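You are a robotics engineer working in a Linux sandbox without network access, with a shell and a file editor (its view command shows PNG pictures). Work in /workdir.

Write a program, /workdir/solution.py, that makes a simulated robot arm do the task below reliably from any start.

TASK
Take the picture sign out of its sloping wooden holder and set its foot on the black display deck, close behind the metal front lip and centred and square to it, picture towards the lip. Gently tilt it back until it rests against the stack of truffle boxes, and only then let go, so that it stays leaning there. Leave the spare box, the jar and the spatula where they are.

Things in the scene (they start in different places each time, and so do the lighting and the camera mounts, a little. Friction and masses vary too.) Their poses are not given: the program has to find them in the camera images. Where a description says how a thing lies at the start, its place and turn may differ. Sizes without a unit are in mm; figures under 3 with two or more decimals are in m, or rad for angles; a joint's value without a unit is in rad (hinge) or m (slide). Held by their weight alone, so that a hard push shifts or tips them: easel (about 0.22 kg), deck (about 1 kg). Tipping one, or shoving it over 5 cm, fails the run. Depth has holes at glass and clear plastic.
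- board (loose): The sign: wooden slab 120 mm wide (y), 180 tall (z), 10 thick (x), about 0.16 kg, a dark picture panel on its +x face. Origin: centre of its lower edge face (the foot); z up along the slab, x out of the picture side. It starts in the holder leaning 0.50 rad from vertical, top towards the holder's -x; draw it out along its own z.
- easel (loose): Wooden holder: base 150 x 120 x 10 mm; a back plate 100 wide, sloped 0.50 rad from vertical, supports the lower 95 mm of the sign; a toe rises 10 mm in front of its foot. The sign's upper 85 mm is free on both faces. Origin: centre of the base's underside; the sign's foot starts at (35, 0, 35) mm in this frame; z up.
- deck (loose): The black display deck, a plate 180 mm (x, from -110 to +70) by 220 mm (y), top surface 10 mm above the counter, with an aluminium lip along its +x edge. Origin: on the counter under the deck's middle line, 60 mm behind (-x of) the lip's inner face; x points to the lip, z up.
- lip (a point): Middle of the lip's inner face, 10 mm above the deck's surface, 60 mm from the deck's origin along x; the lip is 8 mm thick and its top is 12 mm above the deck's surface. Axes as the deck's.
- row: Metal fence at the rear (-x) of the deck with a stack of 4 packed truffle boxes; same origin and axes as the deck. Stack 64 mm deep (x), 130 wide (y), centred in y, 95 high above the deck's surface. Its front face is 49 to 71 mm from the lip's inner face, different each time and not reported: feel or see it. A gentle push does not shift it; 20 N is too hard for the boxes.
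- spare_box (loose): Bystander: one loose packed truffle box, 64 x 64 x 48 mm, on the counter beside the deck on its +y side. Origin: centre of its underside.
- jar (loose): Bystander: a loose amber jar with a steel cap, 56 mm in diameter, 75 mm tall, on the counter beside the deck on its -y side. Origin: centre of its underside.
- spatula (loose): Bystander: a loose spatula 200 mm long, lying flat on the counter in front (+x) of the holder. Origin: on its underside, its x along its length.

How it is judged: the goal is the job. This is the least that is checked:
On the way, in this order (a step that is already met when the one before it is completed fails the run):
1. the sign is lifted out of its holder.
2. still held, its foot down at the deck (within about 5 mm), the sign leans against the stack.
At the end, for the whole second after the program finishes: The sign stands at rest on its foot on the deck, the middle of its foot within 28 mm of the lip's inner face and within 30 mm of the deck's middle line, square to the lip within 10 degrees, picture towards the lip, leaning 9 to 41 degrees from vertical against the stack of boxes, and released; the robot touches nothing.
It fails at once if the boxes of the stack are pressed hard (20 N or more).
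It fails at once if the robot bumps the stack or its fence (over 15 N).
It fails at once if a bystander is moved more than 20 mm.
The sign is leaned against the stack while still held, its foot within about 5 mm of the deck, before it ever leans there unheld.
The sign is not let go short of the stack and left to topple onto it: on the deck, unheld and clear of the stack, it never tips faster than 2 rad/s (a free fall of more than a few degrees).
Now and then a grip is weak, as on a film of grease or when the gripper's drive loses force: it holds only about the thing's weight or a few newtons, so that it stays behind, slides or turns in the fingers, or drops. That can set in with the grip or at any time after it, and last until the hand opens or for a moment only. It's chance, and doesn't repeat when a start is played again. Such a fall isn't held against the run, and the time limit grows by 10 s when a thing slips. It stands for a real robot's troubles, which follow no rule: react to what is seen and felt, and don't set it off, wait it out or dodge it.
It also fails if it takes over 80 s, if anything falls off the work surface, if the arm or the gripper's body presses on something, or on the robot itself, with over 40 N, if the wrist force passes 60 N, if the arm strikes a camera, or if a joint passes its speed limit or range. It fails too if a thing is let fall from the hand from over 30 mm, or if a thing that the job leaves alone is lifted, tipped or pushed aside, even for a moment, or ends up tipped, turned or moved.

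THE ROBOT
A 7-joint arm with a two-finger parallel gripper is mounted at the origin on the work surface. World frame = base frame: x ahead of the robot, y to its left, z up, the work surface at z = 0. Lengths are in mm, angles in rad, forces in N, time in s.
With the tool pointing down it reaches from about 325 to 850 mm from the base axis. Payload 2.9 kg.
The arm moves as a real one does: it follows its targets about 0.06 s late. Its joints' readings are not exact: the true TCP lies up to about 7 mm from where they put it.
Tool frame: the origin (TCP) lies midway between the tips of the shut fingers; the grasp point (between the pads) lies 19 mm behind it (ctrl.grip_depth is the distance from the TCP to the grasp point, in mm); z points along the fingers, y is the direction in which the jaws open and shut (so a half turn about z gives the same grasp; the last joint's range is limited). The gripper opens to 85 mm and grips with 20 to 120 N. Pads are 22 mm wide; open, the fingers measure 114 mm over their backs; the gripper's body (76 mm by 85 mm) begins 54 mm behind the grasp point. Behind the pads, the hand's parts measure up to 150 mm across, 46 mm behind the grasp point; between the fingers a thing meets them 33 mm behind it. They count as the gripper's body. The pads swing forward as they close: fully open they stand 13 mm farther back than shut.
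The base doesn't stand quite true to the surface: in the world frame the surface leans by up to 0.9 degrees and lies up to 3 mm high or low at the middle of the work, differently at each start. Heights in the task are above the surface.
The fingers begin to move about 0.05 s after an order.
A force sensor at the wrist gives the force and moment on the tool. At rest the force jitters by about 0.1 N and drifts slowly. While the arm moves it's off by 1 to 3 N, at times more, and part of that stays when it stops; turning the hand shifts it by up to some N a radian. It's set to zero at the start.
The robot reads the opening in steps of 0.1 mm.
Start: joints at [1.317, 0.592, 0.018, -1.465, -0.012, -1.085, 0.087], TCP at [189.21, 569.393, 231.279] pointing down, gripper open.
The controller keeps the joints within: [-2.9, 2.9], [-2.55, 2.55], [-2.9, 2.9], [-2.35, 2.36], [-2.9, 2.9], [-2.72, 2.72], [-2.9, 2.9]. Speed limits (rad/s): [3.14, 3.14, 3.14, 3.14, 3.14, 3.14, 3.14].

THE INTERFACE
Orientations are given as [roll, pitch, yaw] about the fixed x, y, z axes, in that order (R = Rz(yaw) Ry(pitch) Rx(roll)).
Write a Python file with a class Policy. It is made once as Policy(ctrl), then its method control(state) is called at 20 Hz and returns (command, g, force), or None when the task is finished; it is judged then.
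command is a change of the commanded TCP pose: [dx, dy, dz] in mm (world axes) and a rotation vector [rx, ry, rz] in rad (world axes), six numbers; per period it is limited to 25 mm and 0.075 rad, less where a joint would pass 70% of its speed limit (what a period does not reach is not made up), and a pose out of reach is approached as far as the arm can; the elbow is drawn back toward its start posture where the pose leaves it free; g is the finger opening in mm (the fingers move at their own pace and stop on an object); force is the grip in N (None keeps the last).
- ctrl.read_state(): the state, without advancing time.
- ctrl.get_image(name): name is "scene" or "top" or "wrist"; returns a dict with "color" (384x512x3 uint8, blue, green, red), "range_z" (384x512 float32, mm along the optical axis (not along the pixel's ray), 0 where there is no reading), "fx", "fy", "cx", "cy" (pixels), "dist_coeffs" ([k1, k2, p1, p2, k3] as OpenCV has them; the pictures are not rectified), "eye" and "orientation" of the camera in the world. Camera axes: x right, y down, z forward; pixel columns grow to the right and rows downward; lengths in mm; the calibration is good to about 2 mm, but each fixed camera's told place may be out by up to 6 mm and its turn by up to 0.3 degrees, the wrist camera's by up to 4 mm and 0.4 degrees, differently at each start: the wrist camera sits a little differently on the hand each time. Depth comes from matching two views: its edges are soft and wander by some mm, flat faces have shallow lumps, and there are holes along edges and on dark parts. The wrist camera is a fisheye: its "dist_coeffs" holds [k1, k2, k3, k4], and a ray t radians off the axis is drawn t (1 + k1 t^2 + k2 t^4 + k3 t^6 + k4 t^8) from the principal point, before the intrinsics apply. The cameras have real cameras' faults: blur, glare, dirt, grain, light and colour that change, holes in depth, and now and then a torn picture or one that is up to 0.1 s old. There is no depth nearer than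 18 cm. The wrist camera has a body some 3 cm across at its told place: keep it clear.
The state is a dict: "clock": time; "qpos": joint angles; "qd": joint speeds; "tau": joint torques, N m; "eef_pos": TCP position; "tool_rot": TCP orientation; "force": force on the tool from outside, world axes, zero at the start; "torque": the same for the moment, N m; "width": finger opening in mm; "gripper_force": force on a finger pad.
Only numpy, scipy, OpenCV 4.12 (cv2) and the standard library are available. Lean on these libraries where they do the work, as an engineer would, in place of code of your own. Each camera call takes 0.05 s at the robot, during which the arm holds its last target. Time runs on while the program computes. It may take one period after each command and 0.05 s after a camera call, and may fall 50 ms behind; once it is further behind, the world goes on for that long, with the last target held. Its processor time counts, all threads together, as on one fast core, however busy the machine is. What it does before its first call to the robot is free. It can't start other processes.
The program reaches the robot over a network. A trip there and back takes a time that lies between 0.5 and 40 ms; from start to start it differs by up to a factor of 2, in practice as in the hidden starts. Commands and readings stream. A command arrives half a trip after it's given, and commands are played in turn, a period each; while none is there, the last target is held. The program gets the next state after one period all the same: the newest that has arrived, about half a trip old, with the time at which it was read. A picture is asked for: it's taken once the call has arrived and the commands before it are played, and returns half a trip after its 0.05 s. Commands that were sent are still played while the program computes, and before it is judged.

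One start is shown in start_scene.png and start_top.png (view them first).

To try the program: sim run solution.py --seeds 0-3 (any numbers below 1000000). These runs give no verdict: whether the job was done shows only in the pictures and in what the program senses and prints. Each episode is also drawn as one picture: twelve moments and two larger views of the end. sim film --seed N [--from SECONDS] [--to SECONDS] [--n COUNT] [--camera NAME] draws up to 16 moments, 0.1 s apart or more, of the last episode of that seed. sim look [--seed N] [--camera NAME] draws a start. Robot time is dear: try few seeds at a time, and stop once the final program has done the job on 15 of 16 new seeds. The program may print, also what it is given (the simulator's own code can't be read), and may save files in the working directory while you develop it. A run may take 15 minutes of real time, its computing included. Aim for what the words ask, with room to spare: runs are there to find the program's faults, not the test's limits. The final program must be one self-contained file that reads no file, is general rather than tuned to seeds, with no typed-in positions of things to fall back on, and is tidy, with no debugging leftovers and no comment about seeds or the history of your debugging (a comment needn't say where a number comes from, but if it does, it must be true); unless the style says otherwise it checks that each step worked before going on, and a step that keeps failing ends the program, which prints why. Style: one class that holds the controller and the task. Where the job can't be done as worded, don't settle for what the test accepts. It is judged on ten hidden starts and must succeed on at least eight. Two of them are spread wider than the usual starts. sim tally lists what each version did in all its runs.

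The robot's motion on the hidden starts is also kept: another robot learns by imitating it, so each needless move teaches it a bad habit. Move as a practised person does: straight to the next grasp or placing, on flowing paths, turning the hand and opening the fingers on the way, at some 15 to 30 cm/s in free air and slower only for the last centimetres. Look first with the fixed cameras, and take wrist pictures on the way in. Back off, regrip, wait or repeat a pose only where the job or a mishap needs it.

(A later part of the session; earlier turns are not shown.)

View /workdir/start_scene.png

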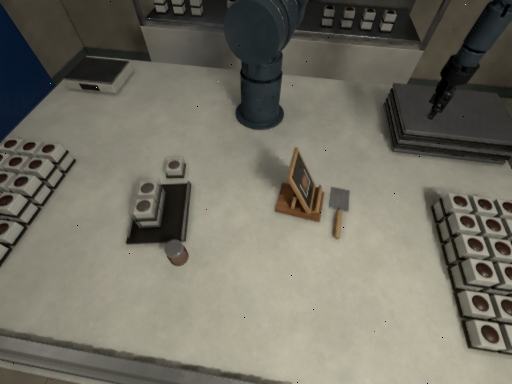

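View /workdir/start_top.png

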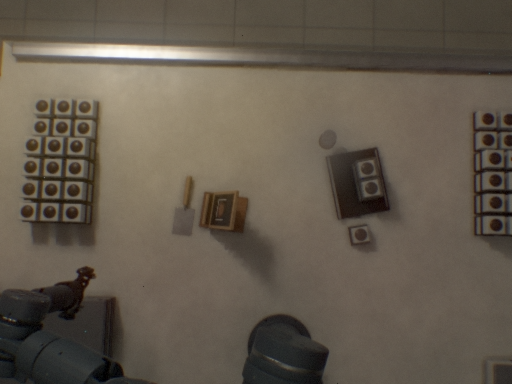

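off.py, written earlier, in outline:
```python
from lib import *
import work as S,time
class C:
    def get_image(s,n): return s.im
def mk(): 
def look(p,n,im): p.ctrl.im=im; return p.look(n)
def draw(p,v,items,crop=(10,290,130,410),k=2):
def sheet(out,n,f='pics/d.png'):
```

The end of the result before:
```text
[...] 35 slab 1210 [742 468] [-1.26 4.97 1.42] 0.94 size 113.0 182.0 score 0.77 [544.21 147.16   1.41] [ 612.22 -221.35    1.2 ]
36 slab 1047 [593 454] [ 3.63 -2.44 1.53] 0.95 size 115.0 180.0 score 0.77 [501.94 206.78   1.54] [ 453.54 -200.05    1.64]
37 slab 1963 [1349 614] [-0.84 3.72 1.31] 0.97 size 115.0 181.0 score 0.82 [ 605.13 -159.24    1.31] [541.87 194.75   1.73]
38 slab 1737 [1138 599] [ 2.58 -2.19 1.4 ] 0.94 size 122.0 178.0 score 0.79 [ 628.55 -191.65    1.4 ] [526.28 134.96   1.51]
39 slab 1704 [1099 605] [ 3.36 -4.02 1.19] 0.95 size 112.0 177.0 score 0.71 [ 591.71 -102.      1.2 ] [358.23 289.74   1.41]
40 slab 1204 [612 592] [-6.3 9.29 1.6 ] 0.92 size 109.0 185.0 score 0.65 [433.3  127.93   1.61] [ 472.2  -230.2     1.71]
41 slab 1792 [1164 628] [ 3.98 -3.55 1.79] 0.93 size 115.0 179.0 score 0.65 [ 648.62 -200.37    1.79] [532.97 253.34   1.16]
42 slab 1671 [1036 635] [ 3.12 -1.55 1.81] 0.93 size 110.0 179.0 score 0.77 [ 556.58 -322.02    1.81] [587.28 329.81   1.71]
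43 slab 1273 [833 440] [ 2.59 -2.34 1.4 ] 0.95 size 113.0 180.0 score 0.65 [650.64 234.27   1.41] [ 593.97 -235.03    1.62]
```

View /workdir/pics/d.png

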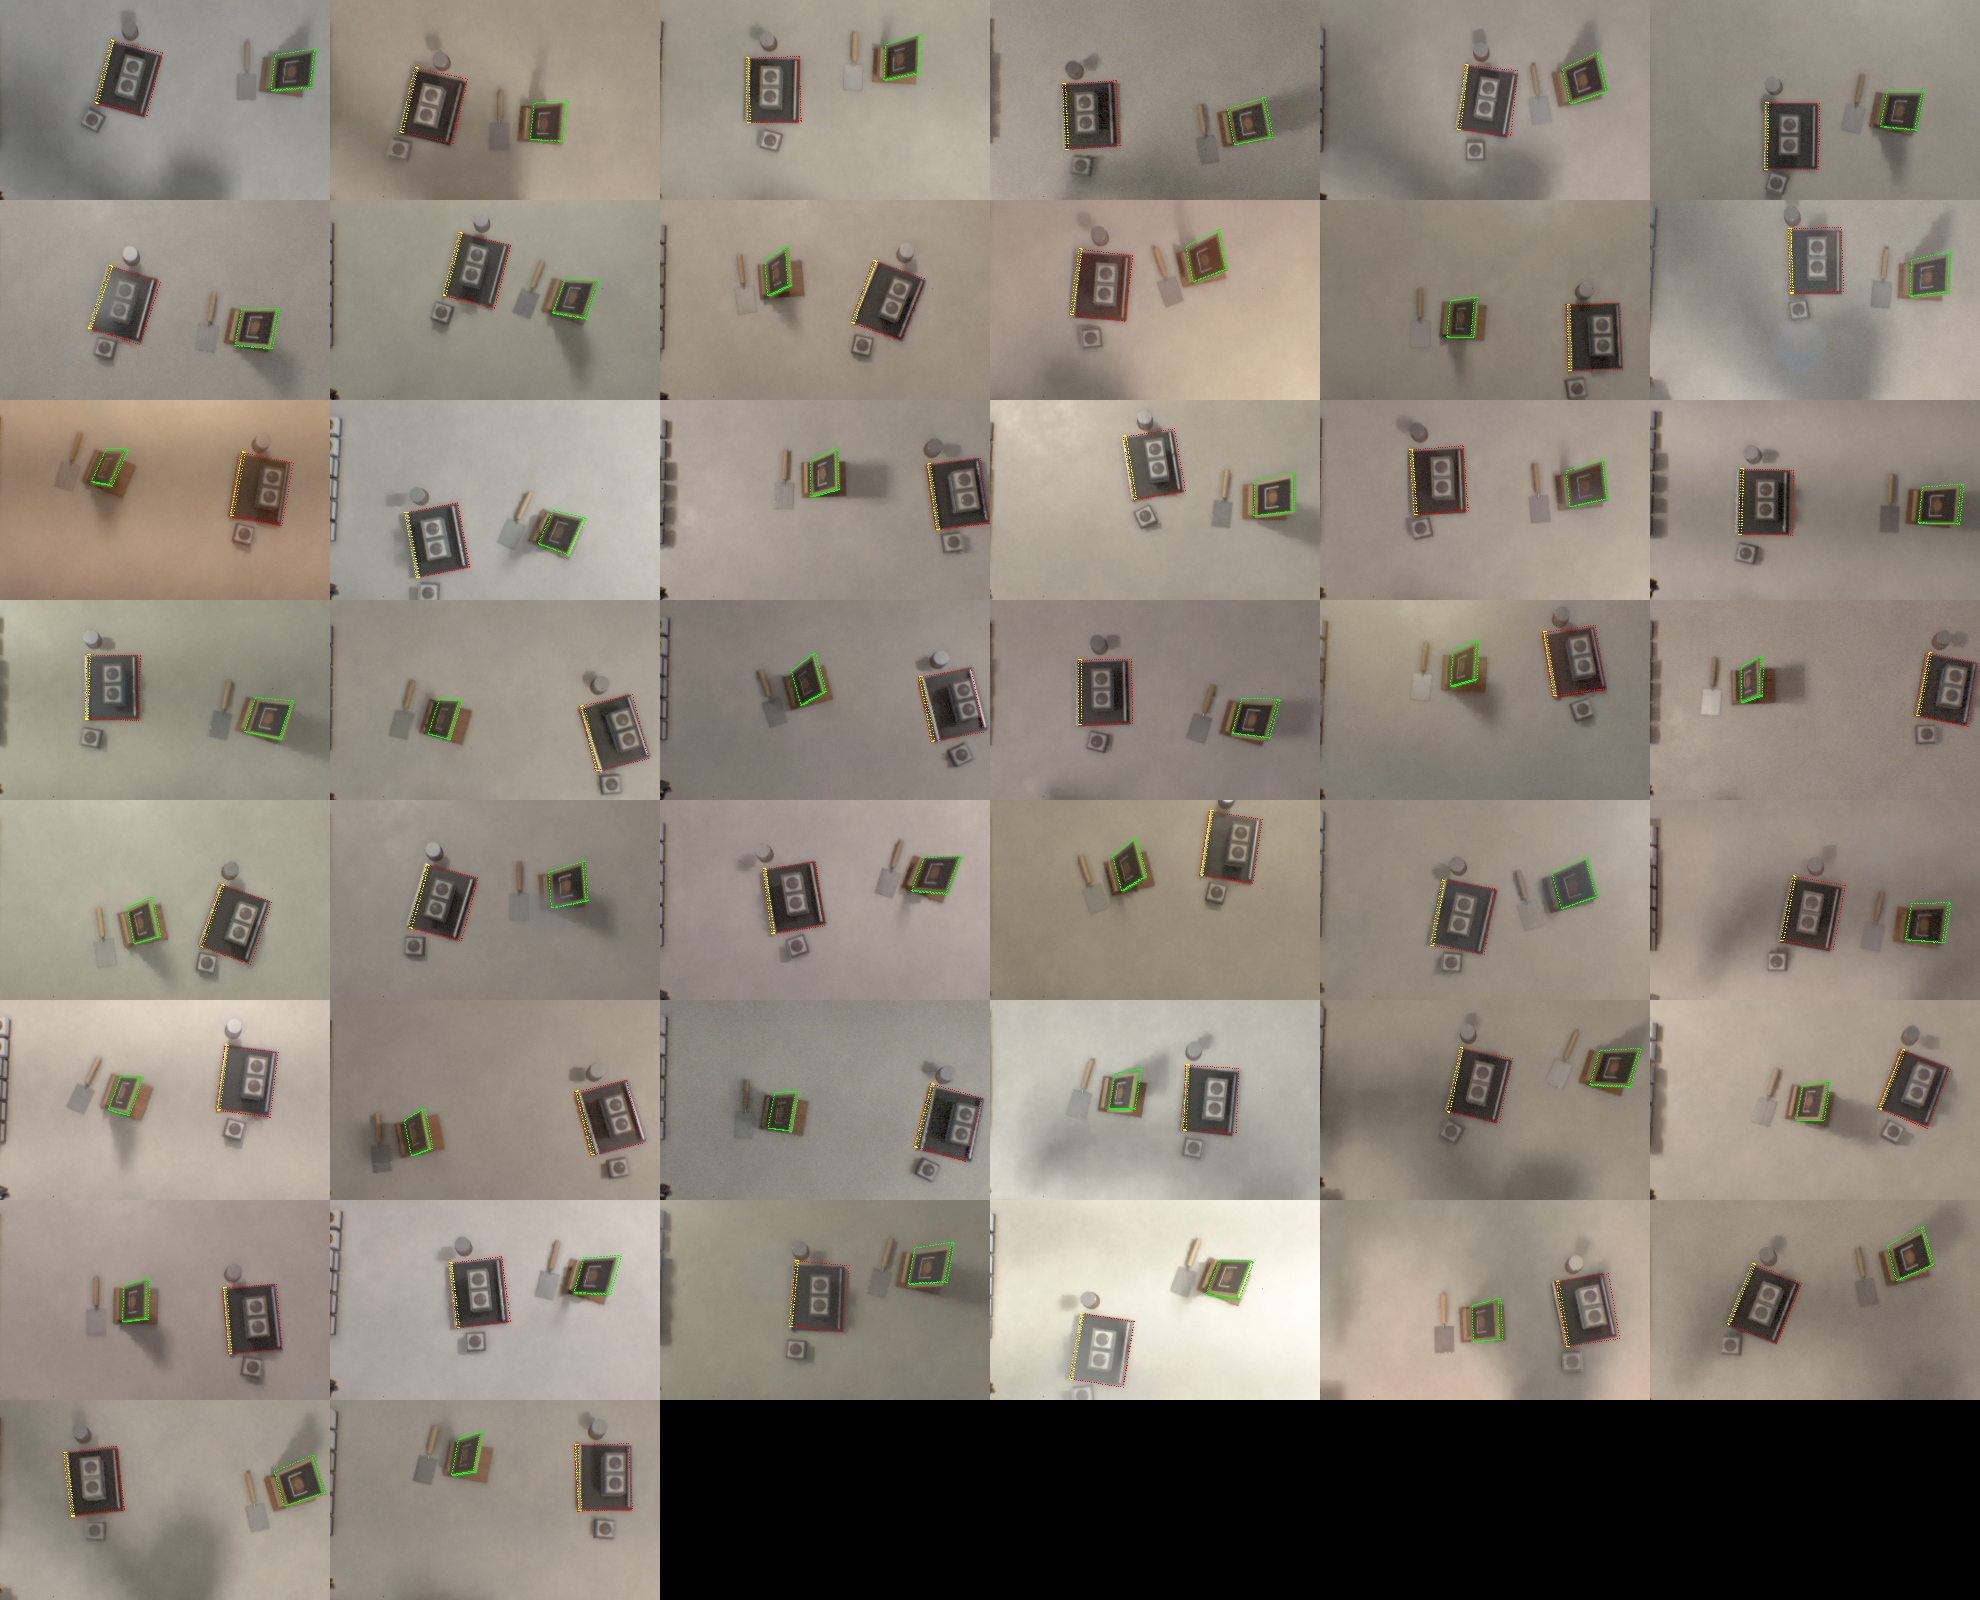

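```bash
cd /workdir && cat > k.py <<'E'
from off import *
from scipy.optimize import least_squares
p=mk();H=[];Q=[]
for f in glob.glob('data/r_15[24]*.pkl'):
    log,_,_=pickle.load(open(f,'rb'))
    for st,q,tag,g,L,h in log[::3]: H.append(h);Q.append(st['qpos'])
H=np.array(H);Q=np.array(Q);Z=p.axes(H)[:,:,2]
def res(x):
    L,h,a,b=x; w=H[:,:3]+L*Z-[0,0,h]
    return np.linalg.norm(w,axis=1)-np.sqrt(a*a+b*b+2*a*b*np.cos(Q[:,3]))
f=least_squares(res,[250,300,420,400]);print(f.x,np.abs(f.fun).max(),f.fun.std())
L,h,a,b=f.x
def q4(pose):
    d=np.linalg.norm(pose[:3]+L*p.axes(pose)[:,2]-[0,0,h]); return round(a+b-d)
for s,k in pickle.load(open('data/layouts.pk','rb')):
    p.deck=k;p.held=np.array([0,0,-140,0,0,0.])
    r=[q4(p.shifted(s,[0,0,z])) for z in (140,205,285)]+[q4(p.hand_at(45,165,.12)),q4(p.hand_at(45,10,.6)),q4(p.shifted(p.hand_at(45,10,.6),[0,0,75]))]
    if min(r)<70: print(s[[0,1,3]].round(2),k[[0,1,3]].round(2),r)
E
python3 k.py
```

```text
[344.769 271.296 442.948 442.941] 56.09338535121083 16.68868150577527
[ 611.54 -296.44    1.42] [615.1  214.34   1.31] [88, 56, 12, 142, 315, 305]
[ 671.98 -115.54    1.51] [579.07 284.98   1.62] [119, 91, 50, 146, 279, 263]
[ 586.04 -177.18    1.76] [552.55 109.84   1.44] [118, 82, 32, 216, 335, 312]
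[631.03 -44.23   1.79] [556.93 269.91   1.47] [126, 92, 46, 163, 328, 315]
[ 583.31 -226.9     1.53] [638.63 114.95   1.64] [125, 91, 44, 137, 207, 181]
[604.98 146.77   1.58] [ 552.73 -320.13    1.68] [248, 224, 187, 143, 83, 38]
[ 557.2  -254.09    1.55] [671.31 109.66   1.76] [123, 87, 38, 104, 147, 118]
[ 558.04 -178.97    1.65] [593.44 274.94   1.65] [152, 115, 66, 130, 254, 236]
[641.1  207.     1.52] [ 676.86 -180.25    1.73] [225, 206, 174, 85, 54, 15]
[ 539.87 -139.07    1.83] [458.22 194.74   1.41] [158, 120, 67, 264, 438, 416]
[ 629.53 -277.82    1.3 ] [568.35 129.72   1.4 ] [106, 77, 35, 198, 331, 310]
[ 628.55 -191.65    1.4 ] [526.28 134.96   1.51] [133, 103, 60, 224, 345, 318]
[ 648.62 -200.37    1.79] [532.97 253.34   1.16] [42, 6, -43, 187, 414, 409]
[ 556.58 -322.02    1.81] [587.28 329.81   1.71] [44, 5, -48, 117, 242, 226]
```

```bash
cd /workdir && cat > k.py <<'E'
from off import *
import itertools
p=mk();H=[];Q=[]
for f in glob.glob('data/r_15[24]*.pkl'):
    log,_,_=pickle.load(open(f,'rb'))
    for st,q,tag,g,L,h in log[::3]: H.append(h);Q.append(st['qpos'])
H=np.array(H);Q=np.array(Q);A=p.axes(H)
best=[]
for sg in itertools.product([1,-1],repeat=7):
    R=np.eye(3)[None].repeat(len(Q),0);Rs=[R]
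    for i in range(7):
        R=R@Rot.from_euler('zy'[i%2],sg[i]*Q[:,i]).as_matrix();Rs.append(R)
    M=R.transpose(0,2,1)@A; best.append((M.std(0).max(),sg,Rs,M.mean(0)))
e,sg,Rs,M=min(best,key=lambda b:b[0]);print(e,sg,M)
X=np.concatenate(Rs,2).reshape(-1,24);x,*_=np.linalg.lstsq(X,H[:,:3].ravel(),rcond=1e-6);print(x.reshape(8,3).round(1),np.abs(X@x-H[:,:3].ravel()).max())
E
python3 k.py
```

```text
3.3526070668858525e-15 (1, 1, 1, -1, 1, -1, 1) [[-0.  1. -0.]
 [ 1.  0. -0.]
 [-0. -0. -1.]]
[[  0.    0.  185.6]
 [  0.   63.3 185.6]
 [ -0.   63.3 237.8]
 [  0.  -49.7 237.8]
 [ -0.  -49.7 186.8]
 [  0.  -37.  186.8]
 [  0.  -37.  179.5]
 [ -0.    0.  179.5]] 1.1368683772161603e-12
```

```bash
cd /workdir && cat > k2.py <<'E'
from off import *
p=mk()
def reach(h): return np.linalg.norm(h[:3]+359*p.axes(h)[:,2]-[0,0,371])
log,_,_=pickle.load(open('data/r_15402353.pkl','rb'))
print([(round(reach(l[5])),round(l[0]['qpos'][3],2)) for l in log[40:140:5]])
for s,k in pickle.load(open('data/layouts.pk','rb')):
    p.deck=k;p.held=np.array([0,0,-140,0,0,0.])
    r=[reach(p.shifted(s,[0,0,z])) for z in (140,205,285)]+[reach(p.hand_at(45,165,.12)),reach(p.hand_at(45,10,.6)),reach(p.shifted(p.hand_at(45,10,.6),[0,0,75]))]
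    if max(r)>790: print(s[[0,1,3]].round(2),k[[0,1,3]].round(2),np.round(r))
np.set_printoptions(precision=1)
for f in sorted(glob.glob('data/r_1[45]*.pkl'))[8:]:
    log,pics,_=pickle.load(open(f,'rb'))
    # state k is seen before target k is sent
    T=np.array([l[1] for l in log]);H=np.array([l[5] for l in log]);o=f[7:15]
    for i in [i for i,n,_ in pics if n=='wrist' and i>20][:2]:
        if i>=len(log): continue
        a=max(i-50,0);t=T[a:i];h=H[a+1:i+1];n=np.arange(len(t))
        def err(lag): return h-np.stack([np.interp(n-lag,n,c) for c in t.T],1)
        lags=np.arange(0,4,.1); c=[np.abs(err(l)[:,:3]-np.median(err(l)[:,:3],0)).mean() for l in lags]
        c2=[np.abs((lambda e:e[6:]-e[:-6])(err(l)[:,:3])).mean() for l in lags]
        l=lags[np.argmin(c2)];e=err(l)[-4:].mean(0)
        o+=f' | {lags[np.argmin(c)]:.1f} {l:.1f} {e[:3]} {e[3:]*1000}'
    print(o)
E
python3 k2.py
```

```text
[(541, np.float64(-1.68)), (570, np.float64(-1.59)), (608, np.float64(-1.47)), (653, np.float64(-1.32)), (704, np.float64(-1.14)), (760, np.float64(-0.91)), (819, np.float64(-0.58)), (858, np.float64(-0.23)), (865, np.float64(-0.34)), (843, np.float64(-0.6)), (840, np.float64(-0.62)), (845, np.float64(-0.57)), (863, np.float64(-0.36)), (853, np.float64(-0.51)), (837, np.float64(-0.66)), (829, np.float64(-0.71)), (828, np.float64(-0.72)), (828, np.float64(-0.72)), (847, np.float64(-0.56)), (872, np.float64(-0.33))]
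[ 611.54 -296.44    1.42] [615.1  214.34   1.31] [784. 811. 849. 703. 553. 554.]
[ 671.98 -115.54    1.51] [579.07 284.98   1.62] [753. 776. 811. 699. 592. 600.]
[ 586.04 -177.18    1.76] [552.55 109.84   1.44] [756. 787. 830. 626. 535. 550.]
[631.03 -44.23   1.79] [556.93 269.91   1.47] [747. 775. 815. 681. 540. 545.]
[ 583.31 -226.9     1.53] [638.63 114.95   1.64] [749. 778. 818. 710. 669. 688.]
[604.98 146.77   1.58] [ 552.73 -320.13    1.68] [617. 634. 664. 703. 797. 836.]
[ 557.2  -254.09    1.55] [671.31 109.66   1.76] [751. 781. 824. 745. 731. 753.]
[ 558.04 -178.97    1.65] [593.44 274.94   1.65] [721. 751. 795. 717. 618. 628.]
[558.02 201.93   1.84] [ 496.63 -295.29    1.74] [628. 650. 684. 652. 753. 795.]
[641.1  207.     1.52] [ 676.86 -180.25    1.73] [642. 654. 678. 765. 826. 860.]
[584.82 336.84   1.56] [ 569.31 -340.47    1.35] [594. 602. 621. 723. 768. 800.]
[601.38 198.98   1.82] [ 693.37 -160.29    1.4 ] [672. 693. 726. 773. 767. 790.]
[ 539.87 -139.07    1.83] [458.22 194.74   1.41] [715. 748. 794. 573. 427. 438.]
[ 629.53 -277.82    1.3 ] [568.35 129.72   1.4 ] [767. 791. 826. 644. 540. 552.]
[ 628.55 -191.65    1.4 ] [526.28 134.96   1.51] [738. 763. 800. 616. 525. 543.]
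[ 648.62 -200.37    1.79] [532.97 253.34   1.16] [834. 865. 908. 656. 449. 443.]
[ 556.58 -322.02    1.81] [587.28 329.81   1.71] [832. 867. 913. 732. 631. 639.]
[650.64 234.27   1.41] [ 593.97 -235.03    1.62] [614. 621. 639. 697. 761. 795.]
14629573 | 1.4 1.4 [ 2.8 -2.9  7.9] [-5.2 -9.6 -9.4] | 1.1 1.5 [-0.6  0.7 -2. ] [-4.8  0.2  4.9]
14630228 | 1.5 1.1 [ 4.6 -5.1  5.1] [-6.4  0.8 -8.2] | 1.0 1.2 [-2.1  2.7 -1.9] [ 2.9 -0.3  3.6]
14631923 | 1.2 1.1 [ 0.2 -6.1  5.3] [-5.8  4.2 -8.3] | 1.1 1.2 [-0.5  3.3 -3.9] [-1.6 -3.   8.1]
14632351 | 1.3 1.1 [ 0.1 -5.8  5.2] [-6.   4.9 -7.4] | 1.0 1.2 [-1.2  2.3 -4.1] [-1.6 -2.5  8.7]
14740954 | 1.5 1.5 [ 5.6 -2.2  8.6] [ -2.8 -10.3 -14.2] | 1.1 1.6 [-0.7  0.4 -2.5] [-4.1  0.9  4.9]
14741436 | 1.5 1.4 [ 4.8 -2.1  8.7] [ -3.1 -13.1 -14.7] | 1.2 1.5 [-0.5  1.  -1.6] [-4.8 -0.4  4.8]
14743460 | 1.4 1.2 [ 0.2 -3.5  4.7] [ -3.    4.1 -10.5] | 1.2 1.3 [-0.1  2.1 -2.4] [-3.4 -3.9  5.9]
14743769 | 1.2 1.1 [-2.2 -3.8  1.7] [-11.3  -0.9   2.4] | 1.1 1.2 [ 1.   3.3 -1.3] [ 4.2 -2.9  1.9]
14758030 | 1.5 1.2 [ 5.  -5.4  4.9] [ -5.8   0.3 -11.9] | 1.1 1.4 [-1.4  2.5 -1.3] [ 0.  -2.2  3.5]
14762567 | 1.2 1.1 [-0.3 -4.2  5.6] [-6.9  1.5 -6.7] | 1.0 1.2 [-1.   2.4 -4.7] [-1.6 -3.8  8.6]
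14908282 | 1.2 1.1 [-2.2 -3.8  1.7] [-11.3  -0.9   2.4] | 1.1 1.2 [ 1.   3.3 -1.3] [ 4.2 -2.9  1.9]
14933251 | 1.5 1.5 [ 5.6 -2.2  8.6] [ -2.8 -10.3 -14.2] | 1.1 1.6 [-0.7  0.4 -2.5] [-4.1  0.9  4.9]
14949133 | 1.5 1.4 [ 4.8 -2.1  8.7] [ -3.1 -13.1 -14.7] | 1.2 1.5 [-0.5  1.  -1.6] [-4.8 -0.4  4.8]
14973307 | 1.2 1.1 [-0.3 -4.2  5.6] [-6.9  1.5 -6.7] | 1.0 1.2 [-1.   2.4 -4.7] [-1.6 -3.8  8.6]
15062620 | 1.2 1.1 [-2.2 -3.8  1.7] [-11.3  -0.9   2.4] | 1.3 1.3 [-2.1 -3.1  0.7] [-4.9  1.6  5. ]
15082387 | 1.5 1.5 [ 5.6 -2.2  8.6] [ -2.8 -10.3 -14.2] | 1.3 1.3 [ 4.  -0.5  3.5] [ 3.6 -1.9 -7.5]
15106343 | 1.2 1.1 [-0.3 -4.2  5.6] [-6.9  1.5 -6.7] | 1.5 1.5 [2.1 1.  7.1] [ 1.1 -8.8 -8.6]
15236778 | 1.5 1.4 [ 1.2 -8.5 -1.3] [-5.9 10.3 -2.9] | 1.5 1.5 [ 0.4 -3.9  3.7] [ 3.   9.1 -8. ]
15255741 | 1.4 1.0 [ 3.2 -6.6  6.1] [-6.4  4.9 -9.3] | 1.4 1.4 [ 1.9 -2.3  0.8] [-5.8  2.6 -4.2]
15256325 | 1.3 1.0 [ 2.6 -6.7  5.2] [-8.5  2.9 -4.9] | 1.2 1.3 [-0.4 -1.3  6. ] [ 0.3  5.3 -8.1]
15257800 | 1.1 1.1 [-0.3 -5.3  4.7] [-8.3  0.1 -5.4] | 1.2 1.2 [0.2 3.1 5.3] [ 1.  -4.7 -0.9]
15257919 | 1.1 1.1 [-2.4 -4.9  4.7] [-10.1   0.2  -2.2] | 1.3 1.2 [1.5 1.9 6.9] [-0.7 -7.  -3.6]
15271414 | 1.4 1.2 [ 2.3 -5.4  5.8] [ -4.7  -0.6 -12.9] | 1.4 1.4 [-1.1 -2.8  5.6] [-5.6  0.6 -6.3]
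15274079 | 1.4 1.4 [ 2.5 -2.8  7.1] [ -3.7  -7.7 -13.4] | 1.4 1.2 [ 0.5 -1.5  2.2] [ 0.4  3.1 -1.2]
15274963 | 1.2 1.1 [-3.  -1.5 -4.8] [-8.8 -6.9  8.7] | 1.5 1.4 [2.4 0.  7.7] [  1.   -3.7 -13.5]
15276715 | 1.1 1.1 [-3.3 -4.6  2.3] [-12.5  -1.    1.9] | 1.4 1.5 [2.1 1.2 5.9] [ -0.9  -3.2 -10.1]
15402353 | 0.0 0.0 [ 2.5 -1.1  6. ] [  6.8  11.  -20.4] | 1.5 1.3 [ 2.   9.3 -4.9] [  5.  -11.5  -8.1]
15402358
15402391 | 0.0 0.0 [ 2.  -1.3  2.7] [  3.3  12.3 -15.1] | 1.3 1.0 [  1.    9.3 -14.3] [ 2.4 -5.  -6.8]
15402682 | 1.4 1.0 [ 4.6 -6.8  6.3] [ -4.1   0.3 -12.2] | 1.4 1.3 [1.5 0.4 1.1] [ 0.2 -0.6 -2.2]
```

```bash
cd /workdir && cat > f1.py <<'E'
from off import *
import io,contextlib,sys
def cases():
    for f in sorted(glob.glob('data/r_1[45]*.pkl')):
        log,pics,fits=pickle.load(open(f,'rb'))
        if len(pics)<5 or len(fits[0])<5: continue
        for kk,pose,edges,r,eye in fits:
            if len(edges)>=8 and abs(pose[4])<.05 and pose[2]<15:
                yield f[7:15],log,pics,kk,pose,r,eye
def setup(log,pics,kk,eye):
    p=mk();p.state=log[0][0];p.ctrl.im=pics[0][2];p.calibrate_wrist()
    v=look(p,'wrist',pics[kk][2]);p.held=np.array([0,0,-139,0,0,0.]);return p,v
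if __name__=='__main__':
  rng=np.random.default_rng(0);bad=0;n=0;T=[];out=[]
  for f,log,pics,kk,pose,r,eye in cases():
    p,v=setup(log,pics,kk,eye);R=[]
    for j in range(10):
        p.deck=r[0]+np.r_[rng.uniform(-10,10,2),0,rng.uniform(-.07,.07),0,0]*(j>0)
        if j==1:p.deck=pose
        t=time.process_time();d,fo,sh=p.fit_deck(v);T.append(time.process_time()-t);R.append((sh,fo,d))
    b=max(R,key=lambda x:x[0]);E=np.array([p.relative(b[2],x[2])[[0,1,3]] for x in R]);e=E[:,0]
    out.append(draw(p,v,[(b[2],S.PLATE,(0,0,255)),(b[2],S.LIP,(0,255,0))],(70,260,200,350),2))
    bad+=(abs(e)>3).sum();n+=10
    print(f,kk,'%.2f %.2f'%b[:2],e.round(1),abs(E[:,1]).max().round(1),abs(E[:,2]).max().round(3),[round(float(x[0]),2) for x,ee in zip(R,e) if abs(ee)>3])
  print(bad,n,np.mean(T));sheet(out[-24:],6)
E
python3 f1.py
```

```text
14629573 5 0.60 0.94 [0.3 0.3 0.2 0.1 0.2 0.1 0.1 0.  0.3 0.1] 0.3 0.006 []
14630228 5 0.57 0.93 [ 0.   0.  -0.  -0.  -0.   0.  -0.  -0.1 -0.1 -0.1] 0.3 0.003 []
14631923 5 0.57 0.95 [ 0.1 -0.2  0.   0.   0.1 -0.1 -0.1  0.   0.   0.1] 0.4 0.003 []
14632351 5 0.55 0.95 [-0.3  0.  -0.3 -0.2  0.  -0.1 -0.   0.  -0.2 -0.2] 0.3 0.003 []
14740954 5 0.57 0.94 [-0.  -0.  -0.1 13.6 -0.1 -0.   0.  -0.  -0.1  0. ] 0.7 0.016 [0.41]
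14741436 5 0.58 0.93 [-0.   0.  -0.  -0.   0.2  0.2  0.2 -0.2  0.2  0.1] 0.5 0.003 []
14743460 5 0.54 0.93 [ 0.1  0.1  0.1  0.   0.2  0.1 -0.  -0.   0.1 -0. ] 0.5 0.002 []
14743460 6 0.54 0.93 [-0.  -0.  -0.1  0.   0.  -0.  -0.  -0.1 -0.  -0.1] 0.5 0.003 []
14743460 7 0.54 0.93 [ 0.  -0.3  0.1 -0.1  0.2 -0.   0.  -0.2 -0.1 -0.2] 0.7 0.005 []
14743769 5 0.58 0.95 [-0.1 -0.1  0.   0.1 -0.  -0.2 -0.2 -0.2  0.1  0.1] 0.1 0.003 []
14758030 5 0.49 0.93 [13.1  0.  13.2 -0.  13.1 13.2 13.3 13.1 -0.2 13. ] 0.6 0.004 [0.41, 0.41, 0.41, 0.4, 0.41, 0.4, 0.4]
14762567 5 0.53 0.95 [ 0.1  0.1  0.1  0.1  0.   0.1  0.2 -0.  -0.   0.2] 0.3 0.003 []
14908282 5 0.58 0.95 [-0.2 -0.2 -0.2 -0.2  0.   0.  -0.2  0.2  0.1 -0. ] 0.2 0.003 []
14908282 6 0.57 0.95 [ 0.1  0.1 -0.3 -0.  -0.1 -0.1 -0.1 -0.1 -0.2  0.1] 0.4 0.003 []
14908282 7 0.58 0.95 [ 0.2  0.2 -0.  -0.1  0.1 -0.1 -0.   0.   0.   0.1] 0.4 0.002 []
14908282 8 0.57 0.95 [ 0.2  0.2  0.2 -0.   0.   0.2  0.2  0.1  0.2  0. ] 0.3 0.003 []
14908282 9 0.57 0.94 [ 0.2  0.2  0.   0.   0.1  0.1  0.1  0.1 -0.   0.2] 0.5 0.002 []
14908282 10 0.58 0.94 [-0.  -0.  -0.2 -0.2  0.   0.1  0.1 -0.  -0.1 -0. ] 0.2 0.004 []
14908282 11 0.57 0.95 [ 0.   0.   0.1 -0.  -0.2 -0.1 -0.1 -0.1  0.  -0.1] 0.3 0.003 []
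14908282 12 0.58 0.95 [-0.2  0.1  0.1 -0.1  0.   0.1  0.  -0.   0.1 -0.1] 0.2 0.004 []
14908282 13 0.58 0.95 [ 0.2  0.2  0.2  0.1  0.   0.1  0.1 -0.   0.2  0.1] 0.2 0.002 []
14908282 14 0.57 0.94 [-0.1 -0.1 -0.   0.1  0.   0.1  0.2  0.1  0.   0. ] 0.2 0.003 []
14908282 15 0.57 0.95 [ 0.2  0.2 -0.1  0.  -0.   0.   0.   0.1  0.   0.1] 0.2 0.003 []
14908282 16 0.57 0.94 [-0.1 -0.1 -0.   0.1 -0.   0.  -0.   0.1 -0.2  0.1] 0.5 0.004 []
14933251 5 0.57 0.95 [-0.  -0.  -0.  -0.1  0.1  0.1 -0.1  0.   0.  -0.2] 0.5 0.004 []
14933251 6 0.66 1.00 [0.2 0.2 0.4 0.3 0.3 0.4 0.2 0.2 0.3 0. ] 0.3 0.006 []
14933251 7 0.64 1.00 [ 0.   0.  -0.  -0.1  0.1  0.   0.1  0.  -0.   0.2] 0.2 0.006 []
14933251 8 0.65 1.00 [-0.2  0.2  0.1  0.1 -0.1  0.   0.2  0.1 -0.3  0.2] 0.4 0.004 []
14933251 9 0.64 1.00 [-0.2 -0.2 -0.   0.1 -0.3 -0.2 -0.4 -0.  -0.1 -0.2] 0.5 0.006 []
14933251 10 0.64 1.00 [ 0.2  0.2 -0.1 -0.  -0.  -0.   0.1  0.1 -0.2  0.1] 0.4 0.003 []
14933251 11 0.63 1.00 [-0.3 -0.3 -0.3 -0.1 -0.   0.1 -0.2 -0.3 -0.3  0. ] 0.3 0.006 []
14933251 12 0.63 1.00 [ 0.2  0.2  0.2 -0.   0.4  0.1  0.4  0.3  0.4  0.1] 0.4 0.006 []
14933251 13 0.63 1.00 [-0.1 -0.1 -0.1  0.1 -0.2  0.1 -0.   0.  -0.3 -0.2] 0.3 0.005 []
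14933251 14 0.64 1.00 [ 0.2  0.2 -0.   0.5  0.5  0.2  0.  -0.   0.4  0.2] 0.3 0.004 []
14949133 5 0.58 0.93 [-0.   0.  -0.1  0.   0.  -0.1  0.1 -0.1  0.  -0. ] 0.4 0.003 []
14973307 5 0.53 0.94 [ 0.   0.   0.1  0.  -0.2  0.1 -0.2 -0.   0.   0.1] 0.5 0.004 []
14973307 6 0.53 0.95 [ 0.2  0.2  0.3  0.1  0.2 -0.   0.5  0.2  0.3  0.2] 0.3 0.006 []
15062620 7 0.58 0.96 [ 0.1  0.1  0.1 -0.1  0.   0.1 -0.  -0.   0.1 -0. ] 0.2 0.002 []
15082387 7 0.58 0.94 [ 0.   0.   0.1  0.2  0.3 -0.1  0.   0.3  0.1  0.2] 0.4 0.003 []
15106343 4 0.53 0.95 [-0.1 -0.1 -0.2  0.   0.   0.   0.2  0.  -0.3  0.1] 0.3 0.004 []
15106343 8 0.52 0.95 [ 0.   0.  12.9 -0.   0.1 -0.   0.1  0.2 -0.1  0.1] 0.4 0.006 [0.39]
15236778 4 0.51 0.93 [13.1 -0.  13.2 13.2 13.2 13.3 13.2 13.2 13.3  0.2] 0.7 0.003 [0.42, 0.41, 0.42, 0.42, 0.43, 0.4, 0.42, 0.43]
15236778 8 0.54 0.94 [-0.1 -0.1  0.1  0.1 13.2 13.1 -0.1  0.   0.1 -0. ] 0.3 0.004 [0.44, 0.44]
15255741 4 0.59 0.95 [-0.1 -0.1 -0.2 -0.4 -0.  -0.3  0.  -0.5 -0.2 -0.1] 0.4 0.004 []
15256325 4 0.60 0.93 [ 0.   0.   0.1 -0.1 -0.   0.1 -0.   0.2  0.1 -0.1] 0.3 0.005 []
15257800 4 0.60 0.94 [ 0.3  0.   0.1  0.1 -0.   0.3  0.3 -0.   0.1  0.2] 0.5 0.002 []
15257919 4 0.53 0.94 [ 0.1  0.1  0.1 -0.1 -0.   0.1  0.1 -0.  -0.1 -0. ] 0.6 0.005 []
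15271414 4 0.55 0.94 [ 0.   0.  -0.1 -0.2 -0.1 -0.1 -0.3 -0.   0.   0. ] 0.5 0.004 []
15274079 4 0.54 0.94 [-0.2 -0.2 -0.1 -0.3 -0.  -0.2 -0.  -0.2 -0.  -0.2] 0.5 0.004 []
15274963 4 0.56 0.94 [ 0.   0.  13.  -0.  12.9 -0.1  0.  -0.  -0.1  0.1] 0.7 0.006 [0.52, 0.5]
15276715 4 0.50 0.93 [-0.2 -0.2 -0.1 -0.1  0.  -0.  -0.1  0.1  0.   0. ] 0.3 0.003 []
15402353 4 0.50 0.94 [ 0.   0.  -0.1 -0.1 -0.  -0.1 -0.1 -0.2  0.   0. ] 0.4 0.004 []
15402391 4 0.58 0.95 [ 0.   0.   0.1 -0.  -0.1  0.1 -0.1  0.1 -0.  -0.1] 0.2 0.003 []
15402682 4 0.53 0.92 [ 0.1 13.8 -0.   0.1 -0.   0.  -0.1 -0.1 13.9  0.3] 0.8 0.013 [0.51, 0.5]
15402682 5 0.51 0.92 [ 0.   0.4  0.1 -0.  -0.  -0.2 -0.1 -0.1 -0.2 -0.1] 0.4 0.004 []
23 550 0.027844467336363643
```

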